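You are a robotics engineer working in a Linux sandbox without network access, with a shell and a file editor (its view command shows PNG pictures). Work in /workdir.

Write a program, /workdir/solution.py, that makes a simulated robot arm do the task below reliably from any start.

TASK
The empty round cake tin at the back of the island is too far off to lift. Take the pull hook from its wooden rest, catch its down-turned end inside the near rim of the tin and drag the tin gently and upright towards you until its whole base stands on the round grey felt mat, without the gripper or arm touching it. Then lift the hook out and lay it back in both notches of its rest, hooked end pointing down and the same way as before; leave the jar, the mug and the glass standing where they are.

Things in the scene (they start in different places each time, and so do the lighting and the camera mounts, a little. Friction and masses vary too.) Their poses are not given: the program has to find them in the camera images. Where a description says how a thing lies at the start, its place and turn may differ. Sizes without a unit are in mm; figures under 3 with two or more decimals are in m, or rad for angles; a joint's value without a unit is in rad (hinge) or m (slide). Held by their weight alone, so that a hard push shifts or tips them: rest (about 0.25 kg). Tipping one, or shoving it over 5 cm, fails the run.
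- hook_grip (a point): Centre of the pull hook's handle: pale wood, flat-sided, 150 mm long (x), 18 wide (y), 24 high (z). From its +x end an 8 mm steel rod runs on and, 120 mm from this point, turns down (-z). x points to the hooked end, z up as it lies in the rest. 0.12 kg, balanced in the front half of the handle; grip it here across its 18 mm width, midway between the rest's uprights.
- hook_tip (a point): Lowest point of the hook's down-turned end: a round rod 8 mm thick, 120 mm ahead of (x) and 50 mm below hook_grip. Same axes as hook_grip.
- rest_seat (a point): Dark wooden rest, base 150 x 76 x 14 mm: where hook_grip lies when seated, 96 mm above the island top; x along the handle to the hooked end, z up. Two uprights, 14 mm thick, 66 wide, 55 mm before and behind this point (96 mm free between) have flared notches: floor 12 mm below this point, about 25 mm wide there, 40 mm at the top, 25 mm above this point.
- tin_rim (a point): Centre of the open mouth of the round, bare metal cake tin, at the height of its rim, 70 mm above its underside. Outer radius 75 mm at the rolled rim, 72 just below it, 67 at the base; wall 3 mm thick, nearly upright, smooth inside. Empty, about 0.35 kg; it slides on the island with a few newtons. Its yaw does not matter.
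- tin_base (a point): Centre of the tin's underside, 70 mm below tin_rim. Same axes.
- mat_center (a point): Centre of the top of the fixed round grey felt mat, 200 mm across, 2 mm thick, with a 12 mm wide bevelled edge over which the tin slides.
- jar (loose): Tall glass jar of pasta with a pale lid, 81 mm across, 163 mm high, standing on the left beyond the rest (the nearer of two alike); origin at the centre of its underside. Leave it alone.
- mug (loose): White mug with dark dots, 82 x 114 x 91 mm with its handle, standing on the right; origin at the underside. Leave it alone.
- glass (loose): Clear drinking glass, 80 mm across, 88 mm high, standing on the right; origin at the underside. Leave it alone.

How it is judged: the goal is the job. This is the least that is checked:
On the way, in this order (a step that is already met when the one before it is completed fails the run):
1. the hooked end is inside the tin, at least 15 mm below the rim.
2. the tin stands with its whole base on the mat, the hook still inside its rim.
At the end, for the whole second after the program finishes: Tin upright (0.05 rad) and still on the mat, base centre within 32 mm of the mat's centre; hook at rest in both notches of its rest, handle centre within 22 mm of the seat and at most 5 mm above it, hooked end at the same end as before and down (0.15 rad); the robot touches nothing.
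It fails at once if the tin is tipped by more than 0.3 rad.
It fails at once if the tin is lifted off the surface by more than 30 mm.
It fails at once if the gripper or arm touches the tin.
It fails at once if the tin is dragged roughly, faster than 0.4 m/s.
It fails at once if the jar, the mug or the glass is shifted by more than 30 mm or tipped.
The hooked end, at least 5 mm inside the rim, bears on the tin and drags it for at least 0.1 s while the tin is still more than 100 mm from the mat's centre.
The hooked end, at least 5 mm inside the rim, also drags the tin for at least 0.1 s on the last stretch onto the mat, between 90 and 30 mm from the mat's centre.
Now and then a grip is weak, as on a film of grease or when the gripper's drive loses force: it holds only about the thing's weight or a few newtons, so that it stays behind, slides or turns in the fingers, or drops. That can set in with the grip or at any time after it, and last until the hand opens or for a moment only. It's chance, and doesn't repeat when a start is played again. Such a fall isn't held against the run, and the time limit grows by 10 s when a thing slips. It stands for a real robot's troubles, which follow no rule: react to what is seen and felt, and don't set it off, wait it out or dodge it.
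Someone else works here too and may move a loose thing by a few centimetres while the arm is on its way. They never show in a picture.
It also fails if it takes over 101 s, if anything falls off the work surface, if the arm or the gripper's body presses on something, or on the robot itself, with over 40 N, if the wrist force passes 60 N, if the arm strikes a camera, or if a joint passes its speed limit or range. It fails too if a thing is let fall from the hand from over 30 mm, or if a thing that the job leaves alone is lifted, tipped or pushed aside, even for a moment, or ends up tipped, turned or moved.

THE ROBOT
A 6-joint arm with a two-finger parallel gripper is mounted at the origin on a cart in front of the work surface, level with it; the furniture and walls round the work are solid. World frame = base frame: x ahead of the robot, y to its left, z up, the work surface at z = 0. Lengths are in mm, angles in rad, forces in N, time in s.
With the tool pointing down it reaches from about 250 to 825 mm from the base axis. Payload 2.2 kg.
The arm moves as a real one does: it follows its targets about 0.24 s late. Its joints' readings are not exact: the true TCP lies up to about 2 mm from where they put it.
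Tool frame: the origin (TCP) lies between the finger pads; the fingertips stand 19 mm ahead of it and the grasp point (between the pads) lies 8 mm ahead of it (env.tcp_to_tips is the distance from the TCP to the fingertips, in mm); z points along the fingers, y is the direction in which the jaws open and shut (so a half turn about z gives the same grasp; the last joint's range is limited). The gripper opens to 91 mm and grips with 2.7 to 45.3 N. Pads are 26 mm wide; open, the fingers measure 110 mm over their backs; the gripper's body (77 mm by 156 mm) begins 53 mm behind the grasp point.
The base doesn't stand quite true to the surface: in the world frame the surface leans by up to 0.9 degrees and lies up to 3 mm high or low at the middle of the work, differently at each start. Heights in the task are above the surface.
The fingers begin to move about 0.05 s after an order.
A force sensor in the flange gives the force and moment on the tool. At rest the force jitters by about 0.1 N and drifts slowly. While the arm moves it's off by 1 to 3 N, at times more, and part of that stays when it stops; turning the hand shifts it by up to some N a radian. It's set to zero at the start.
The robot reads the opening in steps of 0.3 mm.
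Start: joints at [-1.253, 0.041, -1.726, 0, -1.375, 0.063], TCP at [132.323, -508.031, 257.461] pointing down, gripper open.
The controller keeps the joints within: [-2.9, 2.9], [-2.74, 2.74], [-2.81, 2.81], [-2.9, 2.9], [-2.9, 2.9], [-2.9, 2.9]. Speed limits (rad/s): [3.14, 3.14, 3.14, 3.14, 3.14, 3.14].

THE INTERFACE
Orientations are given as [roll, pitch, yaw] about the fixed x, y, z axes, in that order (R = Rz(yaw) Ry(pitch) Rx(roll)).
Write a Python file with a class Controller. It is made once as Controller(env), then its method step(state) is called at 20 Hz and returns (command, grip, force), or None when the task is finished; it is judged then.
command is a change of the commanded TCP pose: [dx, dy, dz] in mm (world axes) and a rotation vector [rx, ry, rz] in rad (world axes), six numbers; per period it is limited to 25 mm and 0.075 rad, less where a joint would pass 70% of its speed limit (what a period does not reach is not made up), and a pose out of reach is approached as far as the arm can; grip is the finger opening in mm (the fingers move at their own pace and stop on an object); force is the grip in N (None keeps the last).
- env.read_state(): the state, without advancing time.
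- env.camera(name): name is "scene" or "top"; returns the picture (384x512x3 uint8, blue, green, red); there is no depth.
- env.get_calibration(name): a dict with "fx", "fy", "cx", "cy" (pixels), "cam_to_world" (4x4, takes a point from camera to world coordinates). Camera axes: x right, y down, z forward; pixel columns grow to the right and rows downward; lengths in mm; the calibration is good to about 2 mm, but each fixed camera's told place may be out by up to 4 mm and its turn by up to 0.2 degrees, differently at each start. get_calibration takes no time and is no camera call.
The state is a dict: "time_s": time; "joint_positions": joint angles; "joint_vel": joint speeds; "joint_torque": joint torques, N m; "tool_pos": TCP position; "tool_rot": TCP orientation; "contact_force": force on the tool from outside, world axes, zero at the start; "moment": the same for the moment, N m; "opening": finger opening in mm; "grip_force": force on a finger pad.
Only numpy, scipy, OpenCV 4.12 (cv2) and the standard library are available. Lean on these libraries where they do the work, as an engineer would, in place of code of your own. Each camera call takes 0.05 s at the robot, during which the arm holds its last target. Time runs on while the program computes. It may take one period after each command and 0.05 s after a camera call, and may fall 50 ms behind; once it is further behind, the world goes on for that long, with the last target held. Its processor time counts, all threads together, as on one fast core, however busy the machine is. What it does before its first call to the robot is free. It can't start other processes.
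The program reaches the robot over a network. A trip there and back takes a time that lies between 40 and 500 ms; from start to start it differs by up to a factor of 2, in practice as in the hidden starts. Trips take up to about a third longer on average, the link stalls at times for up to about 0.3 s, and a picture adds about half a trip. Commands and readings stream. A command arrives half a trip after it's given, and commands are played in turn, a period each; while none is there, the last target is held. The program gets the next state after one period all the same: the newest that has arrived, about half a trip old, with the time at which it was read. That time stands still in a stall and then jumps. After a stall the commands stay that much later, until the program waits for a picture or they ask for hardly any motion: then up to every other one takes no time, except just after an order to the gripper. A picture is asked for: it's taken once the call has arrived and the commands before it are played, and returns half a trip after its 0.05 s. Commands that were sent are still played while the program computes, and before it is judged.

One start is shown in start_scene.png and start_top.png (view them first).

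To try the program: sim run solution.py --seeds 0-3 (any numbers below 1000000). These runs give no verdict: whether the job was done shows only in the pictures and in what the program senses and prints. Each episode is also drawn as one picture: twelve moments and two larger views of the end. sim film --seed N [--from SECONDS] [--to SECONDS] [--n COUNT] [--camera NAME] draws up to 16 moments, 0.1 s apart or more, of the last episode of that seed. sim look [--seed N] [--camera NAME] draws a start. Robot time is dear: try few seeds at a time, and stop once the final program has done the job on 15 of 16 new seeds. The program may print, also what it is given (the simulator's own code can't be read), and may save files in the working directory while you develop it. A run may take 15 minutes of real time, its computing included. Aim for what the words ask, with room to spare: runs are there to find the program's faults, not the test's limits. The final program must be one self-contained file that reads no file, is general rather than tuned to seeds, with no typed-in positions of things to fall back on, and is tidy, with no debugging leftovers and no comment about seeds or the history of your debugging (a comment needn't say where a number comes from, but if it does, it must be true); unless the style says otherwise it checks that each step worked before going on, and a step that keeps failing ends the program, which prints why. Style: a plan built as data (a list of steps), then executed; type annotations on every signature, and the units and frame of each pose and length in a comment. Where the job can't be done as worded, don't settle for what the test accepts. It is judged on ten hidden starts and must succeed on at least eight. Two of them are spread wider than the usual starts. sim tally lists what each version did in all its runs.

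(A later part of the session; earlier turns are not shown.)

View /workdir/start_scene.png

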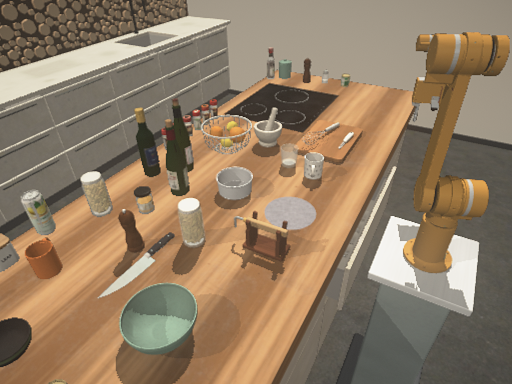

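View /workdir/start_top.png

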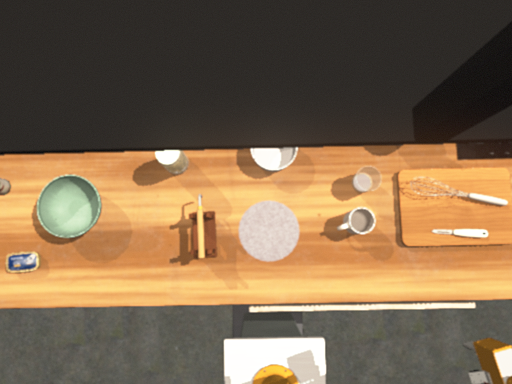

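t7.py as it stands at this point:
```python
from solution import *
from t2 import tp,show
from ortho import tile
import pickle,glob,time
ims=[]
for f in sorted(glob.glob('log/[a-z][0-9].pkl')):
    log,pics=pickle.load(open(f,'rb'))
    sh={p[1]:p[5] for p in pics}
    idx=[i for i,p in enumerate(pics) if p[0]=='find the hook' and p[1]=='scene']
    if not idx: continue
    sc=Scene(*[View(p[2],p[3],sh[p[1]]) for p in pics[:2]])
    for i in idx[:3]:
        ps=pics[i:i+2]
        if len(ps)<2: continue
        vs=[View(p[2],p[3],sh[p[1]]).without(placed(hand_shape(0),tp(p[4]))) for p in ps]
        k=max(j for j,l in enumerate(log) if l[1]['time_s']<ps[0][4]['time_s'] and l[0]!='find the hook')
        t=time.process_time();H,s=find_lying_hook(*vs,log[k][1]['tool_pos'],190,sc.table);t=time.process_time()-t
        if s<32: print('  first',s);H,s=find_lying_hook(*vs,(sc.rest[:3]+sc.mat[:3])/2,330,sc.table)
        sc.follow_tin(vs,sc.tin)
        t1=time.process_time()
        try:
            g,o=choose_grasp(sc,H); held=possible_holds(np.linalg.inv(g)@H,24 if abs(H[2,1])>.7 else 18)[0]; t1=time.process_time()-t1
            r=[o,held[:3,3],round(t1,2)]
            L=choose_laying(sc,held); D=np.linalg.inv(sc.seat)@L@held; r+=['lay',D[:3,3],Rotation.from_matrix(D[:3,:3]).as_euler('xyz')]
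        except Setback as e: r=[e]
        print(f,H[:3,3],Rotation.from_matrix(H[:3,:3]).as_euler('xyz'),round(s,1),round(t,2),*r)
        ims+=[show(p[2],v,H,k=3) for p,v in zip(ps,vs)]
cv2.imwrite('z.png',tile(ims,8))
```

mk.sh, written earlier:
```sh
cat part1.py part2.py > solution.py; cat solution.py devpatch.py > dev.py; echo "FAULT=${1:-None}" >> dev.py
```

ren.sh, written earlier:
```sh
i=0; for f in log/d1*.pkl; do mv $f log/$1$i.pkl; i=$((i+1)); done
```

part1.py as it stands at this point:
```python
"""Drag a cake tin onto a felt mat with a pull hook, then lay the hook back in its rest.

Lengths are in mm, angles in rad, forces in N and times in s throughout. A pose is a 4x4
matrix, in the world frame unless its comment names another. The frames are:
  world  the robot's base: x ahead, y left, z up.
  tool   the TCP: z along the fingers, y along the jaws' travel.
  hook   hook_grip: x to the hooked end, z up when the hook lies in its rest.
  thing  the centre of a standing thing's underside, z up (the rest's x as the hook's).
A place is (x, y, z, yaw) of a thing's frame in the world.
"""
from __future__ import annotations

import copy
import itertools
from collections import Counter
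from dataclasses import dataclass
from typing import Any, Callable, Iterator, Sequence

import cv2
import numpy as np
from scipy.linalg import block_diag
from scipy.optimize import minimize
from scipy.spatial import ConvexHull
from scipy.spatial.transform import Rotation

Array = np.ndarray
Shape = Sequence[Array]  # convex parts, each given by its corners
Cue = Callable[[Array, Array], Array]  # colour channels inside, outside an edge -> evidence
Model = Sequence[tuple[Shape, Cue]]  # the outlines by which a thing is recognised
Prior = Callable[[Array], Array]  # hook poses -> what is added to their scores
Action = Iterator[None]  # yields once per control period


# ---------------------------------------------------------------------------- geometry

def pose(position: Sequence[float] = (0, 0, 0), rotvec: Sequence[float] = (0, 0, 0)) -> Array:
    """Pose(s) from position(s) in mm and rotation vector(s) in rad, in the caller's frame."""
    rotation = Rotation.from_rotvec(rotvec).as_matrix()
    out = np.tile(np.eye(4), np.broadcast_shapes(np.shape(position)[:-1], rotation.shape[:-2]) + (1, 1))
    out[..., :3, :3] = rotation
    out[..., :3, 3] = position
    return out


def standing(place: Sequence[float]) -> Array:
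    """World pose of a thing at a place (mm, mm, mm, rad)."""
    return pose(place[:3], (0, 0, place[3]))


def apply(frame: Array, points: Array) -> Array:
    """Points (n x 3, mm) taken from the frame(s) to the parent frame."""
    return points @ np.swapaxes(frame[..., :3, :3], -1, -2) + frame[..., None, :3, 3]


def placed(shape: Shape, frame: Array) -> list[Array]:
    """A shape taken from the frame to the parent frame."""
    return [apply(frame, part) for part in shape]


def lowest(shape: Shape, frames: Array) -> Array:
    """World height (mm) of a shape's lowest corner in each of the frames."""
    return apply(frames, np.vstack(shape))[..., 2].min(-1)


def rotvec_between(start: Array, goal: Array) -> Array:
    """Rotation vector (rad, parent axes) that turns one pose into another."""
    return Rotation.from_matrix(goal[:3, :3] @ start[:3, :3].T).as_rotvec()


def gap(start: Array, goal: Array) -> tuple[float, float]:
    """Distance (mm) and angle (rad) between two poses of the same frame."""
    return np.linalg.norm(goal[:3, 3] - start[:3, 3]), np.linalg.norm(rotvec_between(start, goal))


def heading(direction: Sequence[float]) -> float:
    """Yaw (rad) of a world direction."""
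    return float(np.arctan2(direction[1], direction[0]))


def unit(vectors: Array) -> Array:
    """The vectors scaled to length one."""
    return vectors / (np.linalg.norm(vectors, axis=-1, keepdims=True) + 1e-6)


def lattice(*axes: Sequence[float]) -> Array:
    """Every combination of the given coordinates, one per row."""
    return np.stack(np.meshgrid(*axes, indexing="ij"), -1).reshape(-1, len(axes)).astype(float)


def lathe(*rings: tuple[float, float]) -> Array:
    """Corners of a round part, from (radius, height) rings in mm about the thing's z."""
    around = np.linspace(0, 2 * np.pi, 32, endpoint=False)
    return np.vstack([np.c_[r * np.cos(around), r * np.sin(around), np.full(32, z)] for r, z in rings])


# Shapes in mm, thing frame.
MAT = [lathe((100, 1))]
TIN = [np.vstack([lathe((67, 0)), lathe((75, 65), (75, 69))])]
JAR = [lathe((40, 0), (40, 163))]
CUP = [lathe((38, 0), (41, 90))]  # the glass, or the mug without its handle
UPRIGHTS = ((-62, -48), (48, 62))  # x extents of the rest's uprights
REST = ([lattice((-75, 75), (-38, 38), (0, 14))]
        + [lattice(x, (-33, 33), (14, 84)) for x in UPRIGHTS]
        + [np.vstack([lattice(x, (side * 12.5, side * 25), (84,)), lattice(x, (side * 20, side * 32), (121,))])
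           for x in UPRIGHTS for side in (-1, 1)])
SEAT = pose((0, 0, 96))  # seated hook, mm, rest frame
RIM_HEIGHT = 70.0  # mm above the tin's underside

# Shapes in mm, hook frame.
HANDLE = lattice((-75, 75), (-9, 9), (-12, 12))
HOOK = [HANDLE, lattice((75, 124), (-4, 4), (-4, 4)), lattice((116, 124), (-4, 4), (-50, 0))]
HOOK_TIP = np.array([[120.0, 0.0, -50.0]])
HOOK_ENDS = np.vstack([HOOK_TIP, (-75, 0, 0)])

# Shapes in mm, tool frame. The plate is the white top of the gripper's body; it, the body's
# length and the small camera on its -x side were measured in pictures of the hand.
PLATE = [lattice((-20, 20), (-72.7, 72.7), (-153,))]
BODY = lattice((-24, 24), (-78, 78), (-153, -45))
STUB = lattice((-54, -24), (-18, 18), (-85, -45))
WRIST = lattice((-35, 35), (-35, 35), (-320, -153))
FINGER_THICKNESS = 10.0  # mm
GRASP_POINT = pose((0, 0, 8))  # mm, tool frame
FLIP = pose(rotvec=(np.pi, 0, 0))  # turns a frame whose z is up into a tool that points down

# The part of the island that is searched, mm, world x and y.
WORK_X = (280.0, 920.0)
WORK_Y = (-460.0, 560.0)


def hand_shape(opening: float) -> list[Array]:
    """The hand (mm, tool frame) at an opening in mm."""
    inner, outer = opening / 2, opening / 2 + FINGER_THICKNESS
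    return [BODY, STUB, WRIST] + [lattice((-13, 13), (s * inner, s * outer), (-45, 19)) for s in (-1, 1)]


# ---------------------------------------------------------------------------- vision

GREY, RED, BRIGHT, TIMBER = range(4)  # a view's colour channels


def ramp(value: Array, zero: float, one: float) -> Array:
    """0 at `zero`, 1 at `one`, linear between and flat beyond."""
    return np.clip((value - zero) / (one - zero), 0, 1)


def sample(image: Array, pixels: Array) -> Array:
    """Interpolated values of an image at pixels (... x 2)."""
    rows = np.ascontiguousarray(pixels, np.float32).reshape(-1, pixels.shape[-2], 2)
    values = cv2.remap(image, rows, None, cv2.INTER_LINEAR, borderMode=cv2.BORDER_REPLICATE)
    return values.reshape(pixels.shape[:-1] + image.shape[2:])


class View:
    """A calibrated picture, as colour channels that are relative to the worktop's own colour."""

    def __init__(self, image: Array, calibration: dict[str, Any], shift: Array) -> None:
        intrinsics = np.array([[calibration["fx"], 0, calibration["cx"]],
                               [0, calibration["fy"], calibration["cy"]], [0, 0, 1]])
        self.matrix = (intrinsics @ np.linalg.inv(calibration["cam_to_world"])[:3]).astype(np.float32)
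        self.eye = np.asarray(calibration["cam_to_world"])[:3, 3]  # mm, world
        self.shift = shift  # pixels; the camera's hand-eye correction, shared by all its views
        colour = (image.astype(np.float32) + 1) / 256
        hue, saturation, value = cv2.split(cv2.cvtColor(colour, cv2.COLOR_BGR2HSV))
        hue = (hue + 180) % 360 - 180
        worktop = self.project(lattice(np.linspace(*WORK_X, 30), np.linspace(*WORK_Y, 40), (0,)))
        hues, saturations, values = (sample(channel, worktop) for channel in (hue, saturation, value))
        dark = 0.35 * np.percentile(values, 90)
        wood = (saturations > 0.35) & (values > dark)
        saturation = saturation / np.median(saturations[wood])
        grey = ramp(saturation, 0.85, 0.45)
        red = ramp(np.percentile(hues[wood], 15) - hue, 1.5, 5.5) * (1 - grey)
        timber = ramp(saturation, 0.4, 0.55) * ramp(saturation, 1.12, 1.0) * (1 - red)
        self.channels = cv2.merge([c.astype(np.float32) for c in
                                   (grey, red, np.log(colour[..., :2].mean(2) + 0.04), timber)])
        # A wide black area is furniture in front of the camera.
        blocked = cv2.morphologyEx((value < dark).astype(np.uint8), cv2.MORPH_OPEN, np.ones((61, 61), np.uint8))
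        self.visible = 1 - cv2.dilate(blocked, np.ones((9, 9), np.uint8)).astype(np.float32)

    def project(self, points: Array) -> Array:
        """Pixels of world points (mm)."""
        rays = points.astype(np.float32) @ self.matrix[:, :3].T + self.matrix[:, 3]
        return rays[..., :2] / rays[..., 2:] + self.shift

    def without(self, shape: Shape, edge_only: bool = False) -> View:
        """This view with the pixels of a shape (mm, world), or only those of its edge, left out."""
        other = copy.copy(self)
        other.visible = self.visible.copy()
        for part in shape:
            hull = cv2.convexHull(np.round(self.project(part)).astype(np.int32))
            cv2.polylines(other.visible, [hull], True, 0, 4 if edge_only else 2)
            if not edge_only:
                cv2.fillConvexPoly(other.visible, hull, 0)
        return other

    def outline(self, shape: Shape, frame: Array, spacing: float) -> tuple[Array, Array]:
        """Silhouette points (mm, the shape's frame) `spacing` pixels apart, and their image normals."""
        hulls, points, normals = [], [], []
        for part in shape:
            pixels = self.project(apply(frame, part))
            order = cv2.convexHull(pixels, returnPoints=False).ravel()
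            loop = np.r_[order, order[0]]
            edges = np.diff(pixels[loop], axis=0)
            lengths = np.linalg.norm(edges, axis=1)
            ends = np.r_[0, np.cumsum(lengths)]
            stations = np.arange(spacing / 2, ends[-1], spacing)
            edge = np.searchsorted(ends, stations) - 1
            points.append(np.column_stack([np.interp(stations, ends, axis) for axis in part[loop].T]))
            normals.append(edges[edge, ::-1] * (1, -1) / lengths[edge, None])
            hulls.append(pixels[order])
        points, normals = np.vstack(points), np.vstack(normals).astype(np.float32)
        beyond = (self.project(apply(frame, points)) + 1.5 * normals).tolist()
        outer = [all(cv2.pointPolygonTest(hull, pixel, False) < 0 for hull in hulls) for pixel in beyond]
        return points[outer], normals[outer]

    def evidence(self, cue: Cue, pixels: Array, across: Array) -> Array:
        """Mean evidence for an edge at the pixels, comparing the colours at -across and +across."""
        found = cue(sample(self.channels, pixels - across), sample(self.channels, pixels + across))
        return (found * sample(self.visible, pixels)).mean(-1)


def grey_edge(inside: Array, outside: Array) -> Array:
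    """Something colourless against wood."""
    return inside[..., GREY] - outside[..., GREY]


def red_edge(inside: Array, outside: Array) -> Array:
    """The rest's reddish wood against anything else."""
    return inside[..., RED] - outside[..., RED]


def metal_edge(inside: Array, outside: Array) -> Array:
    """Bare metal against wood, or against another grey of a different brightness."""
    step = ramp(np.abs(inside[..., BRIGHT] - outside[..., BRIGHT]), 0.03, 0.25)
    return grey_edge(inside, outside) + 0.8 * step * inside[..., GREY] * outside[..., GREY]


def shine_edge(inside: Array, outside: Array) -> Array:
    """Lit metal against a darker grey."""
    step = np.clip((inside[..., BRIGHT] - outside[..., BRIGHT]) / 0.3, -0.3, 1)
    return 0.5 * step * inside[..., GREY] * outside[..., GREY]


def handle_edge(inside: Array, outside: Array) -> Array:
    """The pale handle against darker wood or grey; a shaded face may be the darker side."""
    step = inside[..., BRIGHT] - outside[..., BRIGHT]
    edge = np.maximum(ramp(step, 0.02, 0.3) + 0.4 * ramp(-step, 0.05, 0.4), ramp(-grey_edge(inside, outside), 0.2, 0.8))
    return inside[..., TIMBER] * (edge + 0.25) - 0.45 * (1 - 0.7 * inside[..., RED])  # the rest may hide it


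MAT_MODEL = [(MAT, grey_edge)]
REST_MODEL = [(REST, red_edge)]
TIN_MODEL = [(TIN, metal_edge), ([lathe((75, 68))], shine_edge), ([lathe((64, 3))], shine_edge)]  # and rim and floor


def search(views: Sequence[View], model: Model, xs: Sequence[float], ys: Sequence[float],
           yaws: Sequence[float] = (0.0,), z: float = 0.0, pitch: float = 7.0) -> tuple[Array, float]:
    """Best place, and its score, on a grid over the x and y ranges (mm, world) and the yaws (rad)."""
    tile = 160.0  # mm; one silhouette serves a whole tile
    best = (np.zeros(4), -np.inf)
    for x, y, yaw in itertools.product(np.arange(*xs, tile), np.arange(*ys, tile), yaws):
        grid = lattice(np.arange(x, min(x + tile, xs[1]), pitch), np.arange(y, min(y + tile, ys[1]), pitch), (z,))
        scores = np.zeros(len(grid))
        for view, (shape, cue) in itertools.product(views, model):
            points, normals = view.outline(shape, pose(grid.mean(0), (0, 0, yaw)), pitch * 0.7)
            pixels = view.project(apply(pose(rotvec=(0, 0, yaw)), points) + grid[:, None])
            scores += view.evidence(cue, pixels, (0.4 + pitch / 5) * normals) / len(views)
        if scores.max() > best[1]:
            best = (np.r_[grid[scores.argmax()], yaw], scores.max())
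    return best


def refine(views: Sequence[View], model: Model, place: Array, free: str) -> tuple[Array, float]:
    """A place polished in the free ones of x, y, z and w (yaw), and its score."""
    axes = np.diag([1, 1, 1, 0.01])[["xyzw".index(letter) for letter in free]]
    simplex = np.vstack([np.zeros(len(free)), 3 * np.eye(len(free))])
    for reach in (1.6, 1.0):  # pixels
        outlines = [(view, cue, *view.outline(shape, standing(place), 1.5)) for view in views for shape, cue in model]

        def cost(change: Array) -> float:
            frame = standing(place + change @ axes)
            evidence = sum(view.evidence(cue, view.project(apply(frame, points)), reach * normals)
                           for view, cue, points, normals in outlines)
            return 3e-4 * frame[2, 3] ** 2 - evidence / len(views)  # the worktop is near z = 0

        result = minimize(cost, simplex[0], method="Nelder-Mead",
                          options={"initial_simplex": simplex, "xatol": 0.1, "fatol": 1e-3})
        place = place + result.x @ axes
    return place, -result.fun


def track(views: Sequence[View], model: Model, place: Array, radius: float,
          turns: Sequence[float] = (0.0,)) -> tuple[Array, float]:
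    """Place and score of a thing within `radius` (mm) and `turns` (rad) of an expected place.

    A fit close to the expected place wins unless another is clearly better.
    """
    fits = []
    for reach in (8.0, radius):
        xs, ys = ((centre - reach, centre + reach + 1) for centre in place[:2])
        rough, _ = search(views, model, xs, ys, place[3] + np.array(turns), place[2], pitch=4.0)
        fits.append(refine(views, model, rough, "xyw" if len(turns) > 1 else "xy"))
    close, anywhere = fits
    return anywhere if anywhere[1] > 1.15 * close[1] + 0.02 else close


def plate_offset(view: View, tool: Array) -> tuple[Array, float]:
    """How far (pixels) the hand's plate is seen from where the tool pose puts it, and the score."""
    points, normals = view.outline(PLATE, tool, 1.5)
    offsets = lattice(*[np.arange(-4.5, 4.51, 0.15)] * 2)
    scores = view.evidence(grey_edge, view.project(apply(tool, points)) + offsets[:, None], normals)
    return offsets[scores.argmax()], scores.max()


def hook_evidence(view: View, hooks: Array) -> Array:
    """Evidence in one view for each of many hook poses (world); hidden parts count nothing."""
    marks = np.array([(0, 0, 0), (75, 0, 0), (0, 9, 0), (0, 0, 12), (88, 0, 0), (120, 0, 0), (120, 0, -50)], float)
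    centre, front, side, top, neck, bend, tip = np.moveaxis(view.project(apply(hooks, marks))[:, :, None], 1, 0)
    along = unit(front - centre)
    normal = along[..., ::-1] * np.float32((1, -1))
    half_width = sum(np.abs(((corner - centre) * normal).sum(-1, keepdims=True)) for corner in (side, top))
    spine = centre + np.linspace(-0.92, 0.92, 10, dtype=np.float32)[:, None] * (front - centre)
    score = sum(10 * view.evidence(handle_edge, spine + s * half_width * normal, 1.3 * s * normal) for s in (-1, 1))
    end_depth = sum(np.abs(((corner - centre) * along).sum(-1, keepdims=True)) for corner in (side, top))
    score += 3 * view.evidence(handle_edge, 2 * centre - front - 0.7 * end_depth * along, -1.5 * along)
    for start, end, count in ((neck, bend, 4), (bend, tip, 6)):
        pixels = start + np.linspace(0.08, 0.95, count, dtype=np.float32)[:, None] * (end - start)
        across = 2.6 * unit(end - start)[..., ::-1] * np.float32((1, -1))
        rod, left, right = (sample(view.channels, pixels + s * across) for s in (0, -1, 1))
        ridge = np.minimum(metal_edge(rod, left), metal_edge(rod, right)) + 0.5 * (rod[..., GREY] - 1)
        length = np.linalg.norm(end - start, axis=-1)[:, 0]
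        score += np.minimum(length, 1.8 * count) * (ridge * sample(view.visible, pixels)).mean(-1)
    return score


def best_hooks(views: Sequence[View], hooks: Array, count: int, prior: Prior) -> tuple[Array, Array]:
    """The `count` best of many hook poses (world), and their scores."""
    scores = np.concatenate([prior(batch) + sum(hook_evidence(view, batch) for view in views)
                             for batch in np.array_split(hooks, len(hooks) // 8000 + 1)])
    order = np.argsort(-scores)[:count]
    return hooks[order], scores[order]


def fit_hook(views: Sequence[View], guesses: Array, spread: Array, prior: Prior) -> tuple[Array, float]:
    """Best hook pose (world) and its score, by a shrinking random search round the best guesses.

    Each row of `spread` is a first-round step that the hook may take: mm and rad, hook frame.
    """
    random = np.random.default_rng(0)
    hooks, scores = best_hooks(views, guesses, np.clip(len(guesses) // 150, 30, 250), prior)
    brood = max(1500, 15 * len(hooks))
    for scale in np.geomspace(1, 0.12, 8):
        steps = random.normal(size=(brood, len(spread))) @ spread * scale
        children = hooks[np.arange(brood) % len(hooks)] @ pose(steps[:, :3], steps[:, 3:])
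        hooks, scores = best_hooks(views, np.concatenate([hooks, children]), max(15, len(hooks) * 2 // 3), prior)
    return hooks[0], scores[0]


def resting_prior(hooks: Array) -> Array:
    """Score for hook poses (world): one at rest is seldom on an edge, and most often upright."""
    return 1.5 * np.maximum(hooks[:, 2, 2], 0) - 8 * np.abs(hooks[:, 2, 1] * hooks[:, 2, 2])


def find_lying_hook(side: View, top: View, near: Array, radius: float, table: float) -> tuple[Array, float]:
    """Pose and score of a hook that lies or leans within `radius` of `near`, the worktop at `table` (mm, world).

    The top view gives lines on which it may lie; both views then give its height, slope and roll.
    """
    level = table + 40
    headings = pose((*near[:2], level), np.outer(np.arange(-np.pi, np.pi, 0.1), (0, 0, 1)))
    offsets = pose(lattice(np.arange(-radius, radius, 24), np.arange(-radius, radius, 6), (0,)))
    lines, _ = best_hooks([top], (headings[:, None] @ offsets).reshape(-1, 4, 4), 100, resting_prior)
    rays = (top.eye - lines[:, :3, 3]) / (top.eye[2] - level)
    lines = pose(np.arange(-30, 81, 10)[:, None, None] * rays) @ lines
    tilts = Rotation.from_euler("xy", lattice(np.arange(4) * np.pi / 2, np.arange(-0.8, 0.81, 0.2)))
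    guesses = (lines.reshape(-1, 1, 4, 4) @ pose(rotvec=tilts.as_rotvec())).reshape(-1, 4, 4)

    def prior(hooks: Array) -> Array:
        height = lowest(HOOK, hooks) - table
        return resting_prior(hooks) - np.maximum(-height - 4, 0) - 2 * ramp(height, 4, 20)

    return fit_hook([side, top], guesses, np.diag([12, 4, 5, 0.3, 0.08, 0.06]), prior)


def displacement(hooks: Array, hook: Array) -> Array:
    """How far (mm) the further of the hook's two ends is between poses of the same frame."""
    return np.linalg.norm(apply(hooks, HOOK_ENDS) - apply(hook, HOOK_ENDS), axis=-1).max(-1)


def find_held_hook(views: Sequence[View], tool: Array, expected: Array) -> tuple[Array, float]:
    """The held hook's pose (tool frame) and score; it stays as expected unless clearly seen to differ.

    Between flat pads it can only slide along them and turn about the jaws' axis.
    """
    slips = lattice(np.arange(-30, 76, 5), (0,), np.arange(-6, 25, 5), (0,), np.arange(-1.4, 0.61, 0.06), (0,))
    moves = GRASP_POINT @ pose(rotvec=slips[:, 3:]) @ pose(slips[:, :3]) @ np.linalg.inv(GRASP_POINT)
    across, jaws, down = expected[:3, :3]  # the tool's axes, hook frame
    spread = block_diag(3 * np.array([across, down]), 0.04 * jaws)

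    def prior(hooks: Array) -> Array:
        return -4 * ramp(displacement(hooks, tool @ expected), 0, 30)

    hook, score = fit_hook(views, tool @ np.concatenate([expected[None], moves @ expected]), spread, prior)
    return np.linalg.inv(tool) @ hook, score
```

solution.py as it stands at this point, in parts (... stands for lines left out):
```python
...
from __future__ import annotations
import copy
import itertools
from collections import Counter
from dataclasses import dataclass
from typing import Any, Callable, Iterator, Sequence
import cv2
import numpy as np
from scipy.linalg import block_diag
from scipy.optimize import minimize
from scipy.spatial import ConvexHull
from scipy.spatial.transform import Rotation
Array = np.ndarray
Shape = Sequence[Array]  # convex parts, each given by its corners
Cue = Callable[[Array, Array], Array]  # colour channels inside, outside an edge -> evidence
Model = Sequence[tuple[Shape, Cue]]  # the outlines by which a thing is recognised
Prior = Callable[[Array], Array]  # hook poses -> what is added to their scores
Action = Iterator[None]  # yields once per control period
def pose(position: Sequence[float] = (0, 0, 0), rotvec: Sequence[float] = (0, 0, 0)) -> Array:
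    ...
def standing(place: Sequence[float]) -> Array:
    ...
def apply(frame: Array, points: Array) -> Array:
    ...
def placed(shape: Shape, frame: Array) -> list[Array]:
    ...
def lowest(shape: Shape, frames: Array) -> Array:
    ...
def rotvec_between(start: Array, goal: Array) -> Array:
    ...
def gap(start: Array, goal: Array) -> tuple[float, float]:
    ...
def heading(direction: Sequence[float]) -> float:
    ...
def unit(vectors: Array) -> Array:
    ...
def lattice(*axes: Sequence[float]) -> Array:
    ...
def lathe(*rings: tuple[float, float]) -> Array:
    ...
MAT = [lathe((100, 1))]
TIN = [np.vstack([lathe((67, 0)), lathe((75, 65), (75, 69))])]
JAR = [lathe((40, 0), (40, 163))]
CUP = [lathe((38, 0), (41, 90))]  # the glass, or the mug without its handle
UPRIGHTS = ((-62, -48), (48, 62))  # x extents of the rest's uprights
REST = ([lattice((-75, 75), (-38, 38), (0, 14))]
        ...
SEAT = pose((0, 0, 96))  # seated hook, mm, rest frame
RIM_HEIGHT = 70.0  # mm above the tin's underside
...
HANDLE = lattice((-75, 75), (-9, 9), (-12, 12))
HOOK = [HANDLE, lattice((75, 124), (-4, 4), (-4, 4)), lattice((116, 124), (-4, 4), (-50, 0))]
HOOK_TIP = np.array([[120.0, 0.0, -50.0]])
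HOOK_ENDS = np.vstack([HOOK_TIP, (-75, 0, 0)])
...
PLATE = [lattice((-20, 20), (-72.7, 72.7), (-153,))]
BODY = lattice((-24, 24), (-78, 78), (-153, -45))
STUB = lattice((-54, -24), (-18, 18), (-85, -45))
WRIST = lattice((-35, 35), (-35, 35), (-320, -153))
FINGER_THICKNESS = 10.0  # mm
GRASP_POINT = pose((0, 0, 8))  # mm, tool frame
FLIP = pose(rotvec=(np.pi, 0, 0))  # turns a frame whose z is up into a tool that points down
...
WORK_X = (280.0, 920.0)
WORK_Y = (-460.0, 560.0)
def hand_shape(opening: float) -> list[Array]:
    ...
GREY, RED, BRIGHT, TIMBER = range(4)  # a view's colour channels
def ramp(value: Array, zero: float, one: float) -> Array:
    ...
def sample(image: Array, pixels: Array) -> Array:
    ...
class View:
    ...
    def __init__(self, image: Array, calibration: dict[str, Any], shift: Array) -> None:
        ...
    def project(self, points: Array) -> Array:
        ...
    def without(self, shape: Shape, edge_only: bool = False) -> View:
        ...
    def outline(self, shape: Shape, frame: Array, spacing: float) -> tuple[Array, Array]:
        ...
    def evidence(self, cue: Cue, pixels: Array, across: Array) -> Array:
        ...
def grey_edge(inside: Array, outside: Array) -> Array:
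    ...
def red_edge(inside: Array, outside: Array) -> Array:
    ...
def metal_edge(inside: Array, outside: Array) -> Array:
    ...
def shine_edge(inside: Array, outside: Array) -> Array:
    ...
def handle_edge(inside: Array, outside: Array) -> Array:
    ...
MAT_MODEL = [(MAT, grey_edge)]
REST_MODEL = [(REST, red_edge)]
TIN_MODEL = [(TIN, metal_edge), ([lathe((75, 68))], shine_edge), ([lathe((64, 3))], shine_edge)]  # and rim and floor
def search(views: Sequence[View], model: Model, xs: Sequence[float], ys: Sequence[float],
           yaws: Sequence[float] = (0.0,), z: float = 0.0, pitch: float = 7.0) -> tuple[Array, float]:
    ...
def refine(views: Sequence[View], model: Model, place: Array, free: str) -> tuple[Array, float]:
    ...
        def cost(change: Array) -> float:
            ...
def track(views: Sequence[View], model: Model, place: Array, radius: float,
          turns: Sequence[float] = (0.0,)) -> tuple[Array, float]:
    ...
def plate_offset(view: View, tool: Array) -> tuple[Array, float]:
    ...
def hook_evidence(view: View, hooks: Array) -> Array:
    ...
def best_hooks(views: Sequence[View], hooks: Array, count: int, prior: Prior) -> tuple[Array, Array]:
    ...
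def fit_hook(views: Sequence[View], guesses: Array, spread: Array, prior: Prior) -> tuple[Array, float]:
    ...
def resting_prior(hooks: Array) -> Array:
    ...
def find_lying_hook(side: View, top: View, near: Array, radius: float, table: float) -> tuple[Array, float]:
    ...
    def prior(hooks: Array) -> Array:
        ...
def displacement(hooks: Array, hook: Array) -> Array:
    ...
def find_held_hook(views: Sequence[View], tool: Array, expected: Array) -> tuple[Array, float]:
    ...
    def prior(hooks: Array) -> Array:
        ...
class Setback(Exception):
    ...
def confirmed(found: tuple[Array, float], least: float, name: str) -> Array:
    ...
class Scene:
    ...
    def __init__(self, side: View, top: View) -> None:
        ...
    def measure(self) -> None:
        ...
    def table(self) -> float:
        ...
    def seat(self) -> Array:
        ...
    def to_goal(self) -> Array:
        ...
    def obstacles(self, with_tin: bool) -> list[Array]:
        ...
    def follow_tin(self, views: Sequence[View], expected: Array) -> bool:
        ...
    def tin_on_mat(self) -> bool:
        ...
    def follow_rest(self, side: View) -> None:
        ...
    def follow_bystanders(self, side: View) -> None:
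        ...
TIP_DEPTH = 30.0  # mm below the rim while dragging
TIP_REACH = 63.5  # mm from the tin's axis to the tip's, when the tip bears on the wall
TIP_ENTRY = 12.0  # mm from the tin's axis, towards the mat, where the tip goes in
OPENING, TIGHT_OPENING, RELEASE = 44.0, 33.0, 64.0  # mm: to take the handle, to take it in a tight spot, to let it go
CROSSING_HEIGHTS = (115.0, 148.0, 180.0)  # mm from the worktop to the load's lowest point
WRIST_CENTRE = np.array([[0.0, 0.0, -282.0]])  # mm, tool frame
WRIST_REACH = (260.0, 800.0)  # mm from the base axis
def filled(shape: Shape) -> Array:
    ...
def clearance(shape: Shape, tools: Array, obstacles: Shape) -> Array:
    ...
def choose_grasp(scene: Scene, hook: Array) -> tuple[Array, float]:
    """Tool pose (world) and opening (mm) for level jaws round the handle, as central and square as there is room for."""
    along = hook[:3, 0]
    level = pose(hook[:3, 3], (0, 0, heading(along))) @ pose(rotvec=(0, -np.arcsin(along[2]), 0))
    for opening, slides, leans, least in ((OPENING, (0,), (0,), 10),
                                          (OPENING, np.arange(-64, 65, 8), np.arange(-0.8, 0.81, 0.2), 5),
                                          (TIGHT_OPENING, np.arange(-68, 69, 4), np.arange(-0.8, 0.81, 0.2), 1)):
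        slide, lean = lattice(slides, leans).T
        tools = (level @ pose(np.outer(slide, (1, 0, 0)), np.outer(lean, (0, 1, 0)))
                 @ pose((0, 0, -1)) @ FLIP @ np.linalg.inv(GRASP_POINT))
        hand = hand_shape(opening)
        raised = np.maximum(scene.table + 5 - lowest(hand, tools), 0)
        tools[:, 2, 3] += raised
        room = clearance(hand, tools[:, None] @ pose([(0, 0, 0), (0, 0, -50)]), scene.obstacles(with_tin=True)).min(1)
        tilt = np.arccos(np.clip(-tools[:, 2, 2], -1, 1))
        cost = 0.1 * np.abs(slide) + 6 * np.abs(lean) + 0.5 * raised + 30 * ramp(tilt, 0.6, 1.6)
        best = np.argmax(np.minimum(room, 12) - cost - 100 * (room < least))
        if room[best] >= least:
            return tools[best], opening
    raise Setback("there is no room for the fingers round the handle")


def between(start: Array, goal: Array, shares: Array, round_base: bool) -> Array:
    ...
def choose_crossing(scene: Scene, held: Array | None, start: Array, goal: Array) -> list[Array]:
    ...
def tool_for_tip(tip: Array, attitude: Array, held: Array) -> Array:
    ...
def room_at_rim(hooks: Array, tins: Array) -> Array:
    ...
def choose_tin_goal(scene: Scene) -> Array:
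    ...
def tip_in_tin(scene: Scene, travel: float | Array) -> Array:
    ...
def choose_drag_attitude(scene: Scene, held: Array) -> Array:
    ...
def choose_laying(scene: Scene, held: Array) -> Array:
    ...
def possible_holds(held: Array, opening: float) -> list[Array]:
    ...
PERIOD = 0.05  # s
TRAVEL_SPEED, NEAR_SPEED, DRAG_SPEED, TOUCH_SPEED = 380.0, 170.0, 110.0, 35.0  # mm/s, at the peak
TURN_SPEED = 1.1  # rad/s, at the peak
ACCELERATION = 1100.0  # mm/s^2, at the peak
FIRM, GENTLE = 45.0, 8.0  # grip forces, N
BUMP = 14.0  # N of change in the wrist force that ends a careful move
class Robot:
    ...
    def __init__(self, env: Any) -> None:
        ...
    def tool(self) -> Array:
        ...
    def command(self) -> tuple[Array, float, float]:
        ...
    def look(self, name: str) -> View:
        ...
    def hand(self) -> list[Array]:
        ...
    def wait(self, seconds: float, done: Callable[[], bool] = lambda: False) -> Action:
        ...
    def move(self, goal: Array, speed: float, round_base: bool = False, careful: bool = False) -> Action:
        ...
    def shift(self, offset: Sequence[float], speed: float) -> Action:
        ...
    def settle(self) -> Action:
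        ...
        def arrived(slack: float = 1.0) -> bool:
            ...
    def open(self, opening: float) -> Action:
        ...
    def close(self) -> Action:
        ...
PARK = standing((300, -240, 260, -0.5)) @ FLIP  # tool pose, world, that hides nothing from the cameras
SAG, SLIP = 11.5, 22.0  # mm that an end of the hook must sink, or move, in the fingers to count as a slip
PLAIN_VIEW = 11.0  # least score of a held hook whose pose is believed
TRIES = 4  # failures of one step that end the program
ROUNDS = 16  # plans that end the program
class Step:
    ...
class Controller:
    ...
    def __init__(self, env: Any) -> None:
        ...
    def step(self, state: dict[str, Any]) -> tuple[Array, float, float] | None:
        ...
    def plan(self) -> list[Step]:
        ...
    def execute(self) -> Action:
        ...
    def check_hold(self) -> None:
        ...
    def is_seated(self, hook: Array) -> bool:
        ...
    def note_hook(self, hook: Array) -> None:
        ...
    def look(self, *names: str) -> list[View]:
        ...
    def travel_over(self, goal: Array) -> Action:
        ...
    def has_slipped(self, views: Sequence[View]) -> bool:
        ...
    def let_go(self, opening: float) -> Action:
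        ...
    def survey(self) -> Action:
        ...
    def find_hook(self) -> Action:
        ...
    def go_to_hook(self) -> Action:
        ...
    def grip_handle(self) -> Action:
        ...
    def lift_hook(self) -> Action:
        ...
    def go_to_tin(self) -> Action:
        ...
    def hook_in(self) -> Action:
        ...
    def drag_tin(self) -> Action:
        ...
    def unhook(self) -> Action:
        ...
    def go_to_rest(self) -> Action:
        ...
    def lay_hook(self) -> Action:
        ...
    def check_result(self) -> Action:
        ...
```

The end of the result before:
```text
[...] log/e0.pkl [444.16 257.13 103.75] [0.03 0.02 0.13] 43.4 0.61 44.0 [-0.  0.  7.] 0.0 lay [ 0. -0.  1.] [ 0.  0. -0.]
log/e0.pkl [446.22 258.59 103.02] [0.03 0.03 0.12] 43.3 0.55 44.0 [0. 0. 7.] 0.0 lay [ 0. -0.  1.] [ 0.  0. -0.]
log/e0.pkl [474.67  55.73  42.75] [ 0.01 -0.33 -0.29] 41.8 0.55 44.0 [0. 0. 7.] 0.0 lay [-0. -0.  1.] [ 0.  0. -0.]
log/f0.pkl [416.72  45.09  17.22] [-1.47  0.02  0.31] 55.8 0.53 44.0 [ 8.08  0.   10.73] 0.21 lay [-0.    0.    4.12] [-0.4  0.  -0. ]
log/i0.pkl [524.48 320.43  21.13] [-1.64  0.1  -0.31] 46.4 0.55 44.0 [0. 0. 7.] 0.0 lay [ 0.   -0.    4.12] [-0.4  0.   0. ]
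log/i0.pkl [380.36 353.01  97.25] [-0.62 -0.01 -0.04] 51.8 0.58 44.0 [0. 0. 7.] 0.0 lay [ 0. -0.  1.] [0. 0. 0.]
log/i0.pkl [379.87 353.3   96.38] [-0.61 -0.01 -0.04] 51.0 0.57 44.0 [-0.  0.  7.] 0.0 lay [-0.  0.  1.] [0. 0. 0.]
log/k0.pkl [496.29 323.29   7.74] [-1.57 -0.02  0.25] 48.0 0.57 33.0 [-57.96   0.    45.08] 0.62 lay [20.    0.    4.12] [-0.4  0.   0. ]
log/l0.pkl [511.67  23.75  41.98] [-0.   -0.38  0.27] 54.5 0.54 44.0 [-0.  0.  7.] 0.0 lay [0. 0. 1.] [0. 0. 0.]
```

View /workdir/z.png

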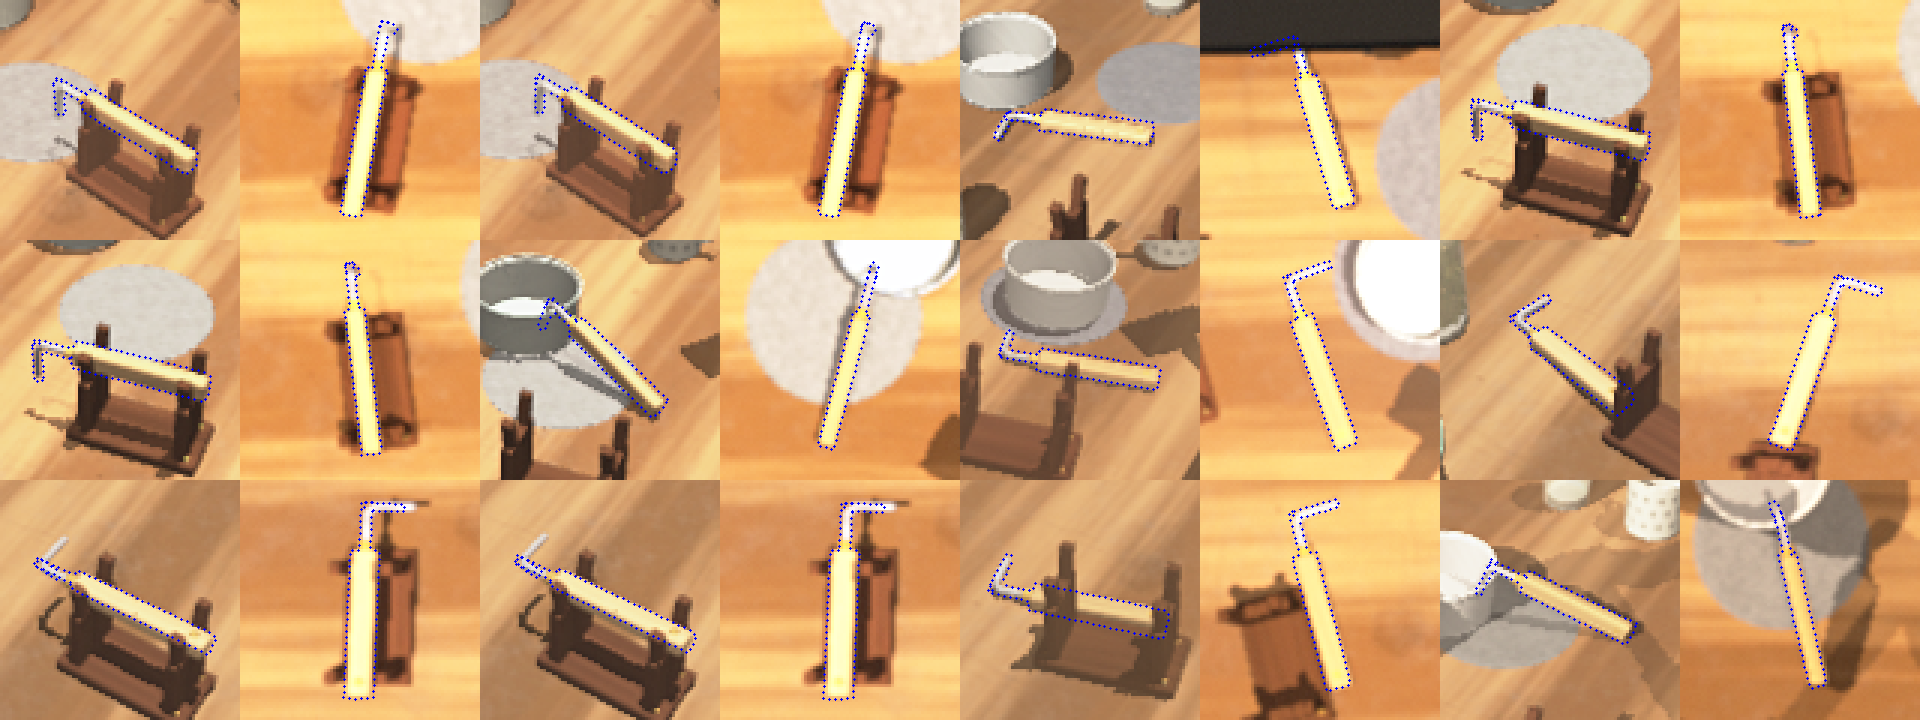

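```bash
cd /workdir; python3 - <<'E'
s=open('part1.py').read()
a="    return fit_hook([side, top], guesses, np.diag([12, 4, 5, 0.3, 0.08, 0.06]), prior)\n"
assert a in s
s=s.replace(a,'''    hook, _ = fit_hook([side, top], guesses, np.diag([12, 4, 5, 0.3, 0.08, 0.06]), prior)
    on_each_face = [along_handle(hook) @ pose(rotvec=[(roll, 0, 0)]) for roll in np.arange(4) * np.pi / 2]
    return max((fit_hook([side, top], guess, np.diag([4, 2, 3, 0.15, 0.04, 0.03]), prior) for guess in on_each_face),
               key=lambda fit: fit[1])
''')
s=s.replace('''def resting_prior(''','''def along_handle(hook: Array) -> Array:
    """A hook pose (world) with its roll taken out, so that its y axis is level."""
    along = hook[:3, 0]
    return pose(hook[:3, 3], (0, 0, heading(along))) @ pose(rotvec=(0, -np.arcsin(np.clip(along[2], -1, 1)), 0))


def resting_prior(''')
open('part1.py','w').write(s)
s=open('part2.py').read()
a='''    along = hook[:3, 0]
    level = pose(hook[:3, 3], (0, 0, heading(along))) @ pose(rotvec=(0, -np.arcsin(along[2]), 0))
'''
assert a in s
s=s.replace(a,"").replace("tools = (level @ pose(","tools = (along_handle(hook) @ pose(")
open('part2.py','w').write(s)
E
sh mk.sh;OMP_NUM_THREADS=1 OPENBLAS_NUM_THREADS=1 python3 t7.py | cut -c1-80
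F='grep -v -e "track rest" -e "plate" -e "  mat " -e "  rest "'
sh mk.sh "('go to the tin',21,3,8)"; sim run dev.py --seeds 3 | eval $F; sh ren.sh m
sh mk.sh ; sim run dev.py --seeds 8 | eval $F; sh ren.sh n
sh mk.sh "('go to the rest',24,3,8)"; sim run dev.py --seeds 14 | eval $F; sh ren.sh o
```

```text
log/a0.pkl [426.7  182.45 100.7 ] [-0.12  0.   -0.2 ] 36.2 0.83 44.0 [0. 0. 7.] 
log/a0.pkl [426.18 183.32  99.17] [-0.09 -0.01 -0.21] 36.4 0.8 44.0 [0. 0. 7.] 0
log/c0.pkl [636.86  39.37  18.18] [1.59 0.05 0.25] 43.6 0.78 44.0 [0.11 0.   9.1
log/e0.pkl [444.12 256.86 103.46] [0.02 0.02 0.13] 43.5 0.8 44.0 [0. 0. 7.] 0.0 
log/e0.pkl [446.52 258.54 102.88] [0.02 0.02 0.12] 43.4 0.79 44.0 [0. 0. 7.] 0.0
log/e0.pkl [474.89  55.45  42.66] [ 0.02 -0.33 -0.29] 42.2 0.78 44.0 [-0.  0.  7
log/f0.pkl [416.9   44.48  17.18] [-1.48  0.03  0.32] 55.8 0.78 44.0 [ 8.1   0. 
log/i0.pkl [524.36 320.75  20.34] [-1.65  0.09 -0.32] 46.4 0.79 44.0 [0. 0. 7.] 
log/i0.pkl [380.2  352.99  97.72] [-0.63 -0.   -0.04] 51.9 0.78 44.0 [-0.  0.  7
log/i0.pkl [380.18 353.01  97.78] [-0.62 -0.   -0.04] 52.0 0.8 44.0 [0. 0. 7.] 0
log/k0.pkl [496.44 323.27   7.67] [-1.56 -0.02  0.25] 48.1 0.8 33.0 [-58.09   0.
log/l0.pkl [511.61  23.68  41.91] [-0.02 -0.38  0.28] 54.7 0.8 44.0 [-0.  0.  7.
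seed 3: stopped at 101.01 s: out of time (101.01 s, 6.55 s of it while the program computed)
  peaks (forces smoothed over 0.04 s; joint_speed as a share of its limit): {'wrist_N': 1.75, 'joint_speed': 0.5}; upsets: ['tin was moved 25 mm at 16.2 s']
  printed:
    0.0 survey
           tin 0.87 [ 781. -126.    0.    0.]
           hook 49.26 [382.52 350.33  91.51   0.     0.    -0.09]
    2.0 go to the hook
           hook 51.43 [382.05 352.73  96.91   0.     0.    -0.09]
    6.5 grip the handle
    10.9 lift the hook
           held [ 0.6  -0.   -0.27  0.   -0.    0.  ] 32.4
    12.1 go to the tin
       FAULT 14.6
    15.7 s, 'go to the tin' failed: the hook fell out of the fingers.
    15.7 find the hook
           track tin 65 [ 764.79 -101.58    3.07    0.  ] [-13.73  21.54   0.     0.  ] 1.3
           hook 56.58 [401.21 352.87  71.91   2.89  -0.2    1.17]
    18.7 go to the hook
    24.3 grip the handle
    27.7 lift the hook
           held [-0.93 -0.   -0.39  0.   -0.01  0.  ] 34.5
    28.9 go to the rest
           held [-3.13 -0.    1.31 -0.    0.    0.  ] 23.2
           held [-2.57  0.   -0.21 -0.   -0.02  0.  ] 9.9
           hook 23.15 [-8.45 -0.   14.37 -0.    0.6   0.  ]
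    32.5 lay the hook
    41.0 check the result
           seated score 45.1
    44.6 s, 'check the result' failed: the hook is not seen to lie in its rest.
    44.6 find the hook
           track tin 65 [ 764.89 -101.71    3.07    0.  ] [ 0.11 -0.13  0.    0.  ] 1.3
           hook 51.56 [361.86 352.85  96.51  -0.62   0.03  -0.06]
    49.1 go to the hook
    54.4 grip the handle
    57.4 lift the hook
           held [-4.31  1.42 -5.3   0.   -0.05 -0.01] 21.8
    58.5 go to the rest
           held [-0.7   1.4  -5.21  0.   -0.05 -0.01] 21.1
           held [-4.81 -1.79 -6.67  0.   -0.03  0.01] 13.1
           held [-0.66 -1.15  0.    0.   -0.    0.01] 34.5
           held [-3.95  4.27 -0.   -0.    0.   -0.06] 9.5
           held [-3.78 -0.4  -1.5  -0.   -0.04  0.01] 14.5
           held [-3.85  0.56 -2.07  0.   -0.04 -0.01] 12.6
           hook 34.47 [-0.66 -0.    5.85  1.57 -0.01  0.01]
    61.3 lay the hook
    69.4 check the result
           seated score 41.6
    72.9 go to the hook
    74.2 grip the handle
    77.4 lift the hook
           held [-0.03  0.   -2.48  0.   -0.03 -0.  ] 33.6
    78.6 go to the tin
           track tin 65 [ 767.1  -103.72    3.07    0.  ] [ 2.2  -2.01  0.    0.  ] 1.18
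           held [-0.69  0.   -2.05  0.    0.   -0.  ] 12.9
    83.4 hook in
           track tin 65 [ 766.63 -102.99    3.07    0.  ] [-0.47  0.73  0.    0.  ] 0.87
           track tin 118.31741331587835 [ 766.86 -102.85    3.07    0.  ] [ 53.08 -50.73   0.     0.  ] 0.87
    86.0 drag the tin
           track tin 65 [662.17  -3.3    3.07   0.  ] [ 1.71 -2.79  0.    0.  ] 1.14
    90.2 unhook
    92.4 go to the rest
           held [-0.73 -0.   -1.91 -0.    0.    0.  ] 28.5
           hook 28.51 [-0.73  0.    8.91  3.14 -0.    0.  ]
           track tin 65 [661.45  -2.91   3.07   0.  ] [-0.73  0.39  0.    0.  ] 1.07
    95.1 lay the hook
    100.1 check the result
seed 3 drawn, picture: /workdir/pics/film_46_3.png
1 run
seed 8: ran (78.53 s, 4.71 s of it while the program computed)
  peaks (forces smoothed over 0.04 s; joint_speed as a share of its limit): {'wrist_N': 15.5, 'joint_speed': 0.31}; upsets: ['tin was moved 16 mm at 59.1 s']
  printed:
    0.0 survey
           tin 0.98 [795. -49.   0.   0.]
           hook 34.51 [428.71 181.33 100.09   0.     0.    -0.22]
    1.9 go to the hook
           hook 35.82 [426.27 181.22 101.18   0.     0.    -0.22]
    5.9 grip the handle
    10.2 lift the hook
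           held [0.62 0.   0.19 0.   0.02 0.  ] 21.7
    11.3 go to the tin
           track tin 65 [791.65 -46.23   2.3    0.  ] [-0.17  0.21  0.    0.  ] 1.35
           held [-33.09   0.   -13.48  -0.     0.47   0.  ] 12.6
    15.5 s, 'go to the tin' failed: the hook slipped in the fingers.
    15.5 go to the rest
           held [23.3  -0.   25.58 -0.   -0.45 -0.  ] 16.5
           held [41.25 -0.   11.85  0.    0.43  0.  ] 3.5
           hook 16.47 [-0.67  0.    8.39  3.14  0.    0.03]
    19.2 lay the hook
    25.0 check the result
           seated score 27.6
    26.2 go to the hook
    28.2 grip the handle
    31.4 lift the hook
           held [-5.13  0.   -2.29  0.   -0.    0.  ] 21.1
    32.4 go to the tin
           track tin 65 [791.71 -46.4    2.3    0.  ] [ 0.06 -0.17  0.    0.  ] 1.35
           held [-36.6    0.   -11.93   0.     0.48  -0.  ] 12.4
    36.5 s, 'go to the tin' failed: the hook slipped in the fingers.
    36.5 go to the rest
           held [26.38 -0.   24.48  0.   -0.45 -0.  ] 13.7
           held [44.6  -0.   14.08  0.    0.46  0.  ] 3.5
           hook 13.75 [-1.91  0.    9.36  3.14  0.    0.04]
    40.3 lay the hook
    46.1 check the result
           seated score 28.8
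    47.2 go to the hook
    49.1 grip the handle
    52.2 lift the hook
           held [-2.59 -0.   -5.51  0.   -0.    0.  ] 21.9
    53.3 go to the tin
           track tin 65 [791.67 -46.46   2.3    0.  ] [-0.04 -0.06  0.    0.  ] 1.35
           held [  1.51  -0.   -23.87  -0.     0.47   0.  ] 9.2
    57.4 hook in
           track tin 65 [801.16 -33.37   2.3    0.  ] [ 9.49 13.1   0.    0.  ] 0.83
           track tin 152.30665030222582 [801.14 -33.44   2.3    0.  ] [101.78 -68.63   0.     0.  ] 0.83
    59.8 drag the tin
           track tin 65 [617.85 112.23   2.3    0.  ] [0.8  1.39 0.   0.  ] 0.91
           track tin 157.04984106760668 [617.77 112.22   2.3    0.  ] [-86.33  70.48   0.     0.  ] 0.91
    65.1 unhook
    67.5 go to the rest
           held [-1.57  0.   -5.59  0.   -0.    0.  ] 15.1
           hook 15.13 [-1.57  0.   12.59  3.14 -0.   -0.  ]
           track tin 65 [617.96 111.72   2.3    0.  ] [ 0.11 -0.51  0.    0.  ] 1.82
    69.9 lay the hook
    74.8 check the result
           track tin 65 [617.86 111.8    2.3    0.  ] [-0.1   0.08  0.    0.  ] 1.8
           seated score 30.0
    final tin-mat [-10.81   5.04] hook [ 0.55  3.03  0.    0.    0.   -0.04]
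seed 8 drawn, picture: /workdir/pics/film_47_8.png
1 run
seed 14: ran (88.51 s, 7.32 s of it while the program computed)
  peaks (forces smoothed over 0.04 s; joint_speed as a share of its limit): {'wrist_N': 2.12, 'joint_speed': 0.3}
  printed:
    0.0 survey
           tin 0.93 [ 781. -140.    0.    0.]
           hook 49.1 [450.81 368.9   95.68   0.     0.     0.2 ]
    2.0 go to the hook
           hook 50.72 [454.46 362.57  93.57   0.     0.     0.2 ]
    6.7 grip the handle
    11.3 lift the hook
           held [-0.09 -0.    1.06 -0.   -0.01 -0.  ] 28.2
    12.4 go to the tin
           track tin 65 [ 784.02 -147.97    1.9     0.  ] [ 0.96 -1.39  0.    0.  ] 1.34
           held [ 0.44 -0.    5.6  -0.   -0.02  0.  ] 12.0
    17.4 hook in
           track tin 65 [ 784.52 -147.93    1.9     0.  ] [0.5  0.05 0.   0.  ] 1.06
    19.9 drag the tin
           track tin 65 [705.67  17.     1.9    0.  ] [ 8.87 -0.87  0.    0.  ] 1.19
    24.7 unhook
    26.9 go to the rest
       FAULT 28.075
    29.1 s, 'go to the rest' failed: the hook fell out of the fingers.
    29.1 find the hook
           track tin 65 [702.92  16.98   1.9    0.  ] [-2.75 -0.02  0.    0.  ] 1.62
           hook 46.72 [496.76 324.78   6.6   -1.53  -0.22   0.18]
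    32.7 go to the hook
    39.1 grip the handle
    43.6 lift the hook
           held [-2.08 -0.83 -0.   -0.    0.   -0.  ] 14.0
    44.9 go to the rest
           held [ 0.07  0.77 -0.   -0.    0.   -0.  ] 18.9
           held [-2.59  1.22  4.54 -0.   -0.05  0.01] 13.0
           held [-5.37 -2.79 10.43 -0.    0.13  0.03] 9.0
           held [-0.98 -0.11 -0.39 -0.   -0.01  0.  ] 7.4
           held [ 1.47 -0.28  1.03 -0.    0.01  0.  ] 10.5
           held [-1.37 -0.12 -0.    0.    0.    0.01] 7.7
           hook 18.93 [-58.16   0.    44.75   1.55   0.31  -0.31]
           track tin 65 [704.88  17.4    1.9    0.  ] [1.96 0.41 0.   0.  ] 0.89
           track tin 68.05695343017578 [703.85  17.3    1.9    0.  ] [ 3.99 -0.12  0.    0.  ] 0.89
    49.4 lay the hook
    58.1 check the result
           track tin 65 [704.9  17.4   1.9   0. ] [0.02 0.01 0.   0.  ] 0.97
           track tin 69.03778076171875 [704.91  17.34   1.9    0.  ] [ 4.06 -0.29  0.    0.  ] 0.97
           seated score 40.4
    61.8 s, 'check the result' failed: the hook is not seen to lie in its rest.
    61.8 find the hook
           track tin 65 [702.82  17.     1.9    0.  ] [-2.08 -0.41  0.    0.  ] 1.63
           hook 49.03 [473.24 361.84  91.82  -0.01  -0.03   0.22]
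    66.5 go to the hook
    72.0 grip the handle
    75.1 lift the hook
           held [ 0.02  0.   -0.46  0.   -0.02 -0.  ] 31.5
    76.2 go to the rest
           held [-2.61  0.   -0.58 -0.   -0.   -0.  ] 25.5
           hook 25.48 [-2.61  0.    7.58  3.14  0.   -0.  ]
           track tin 65 [704.98  17.21   1.9    0.  ] [2.17 0.21 0.   0.  ] 0.97
           track tin 68.00537705421448 [704.93  17.41   1.9    0.  ] [ 5.12 -0.02  0.    0.  ] 0.97
    79.0 lay the hook
    84.5 check the result
           track tin 65 [704.96  17.27   1.9    0.  ] [-0.02  0.06  0.    0.  ] 0.96
           track tin 69.0889036655426 [705.11  17.45   1.9    0.  ] [ 4.22 -0.09  0.    0.  ] 0.96
           seated score 38.0
    final tin-mat [-8.16  0.6 ] hook [ 0.42 -3.21  0.    0.    0.    0.01]
seed 14 drawn, picture: /workdir/pics/film_48_14.png
1 run
```

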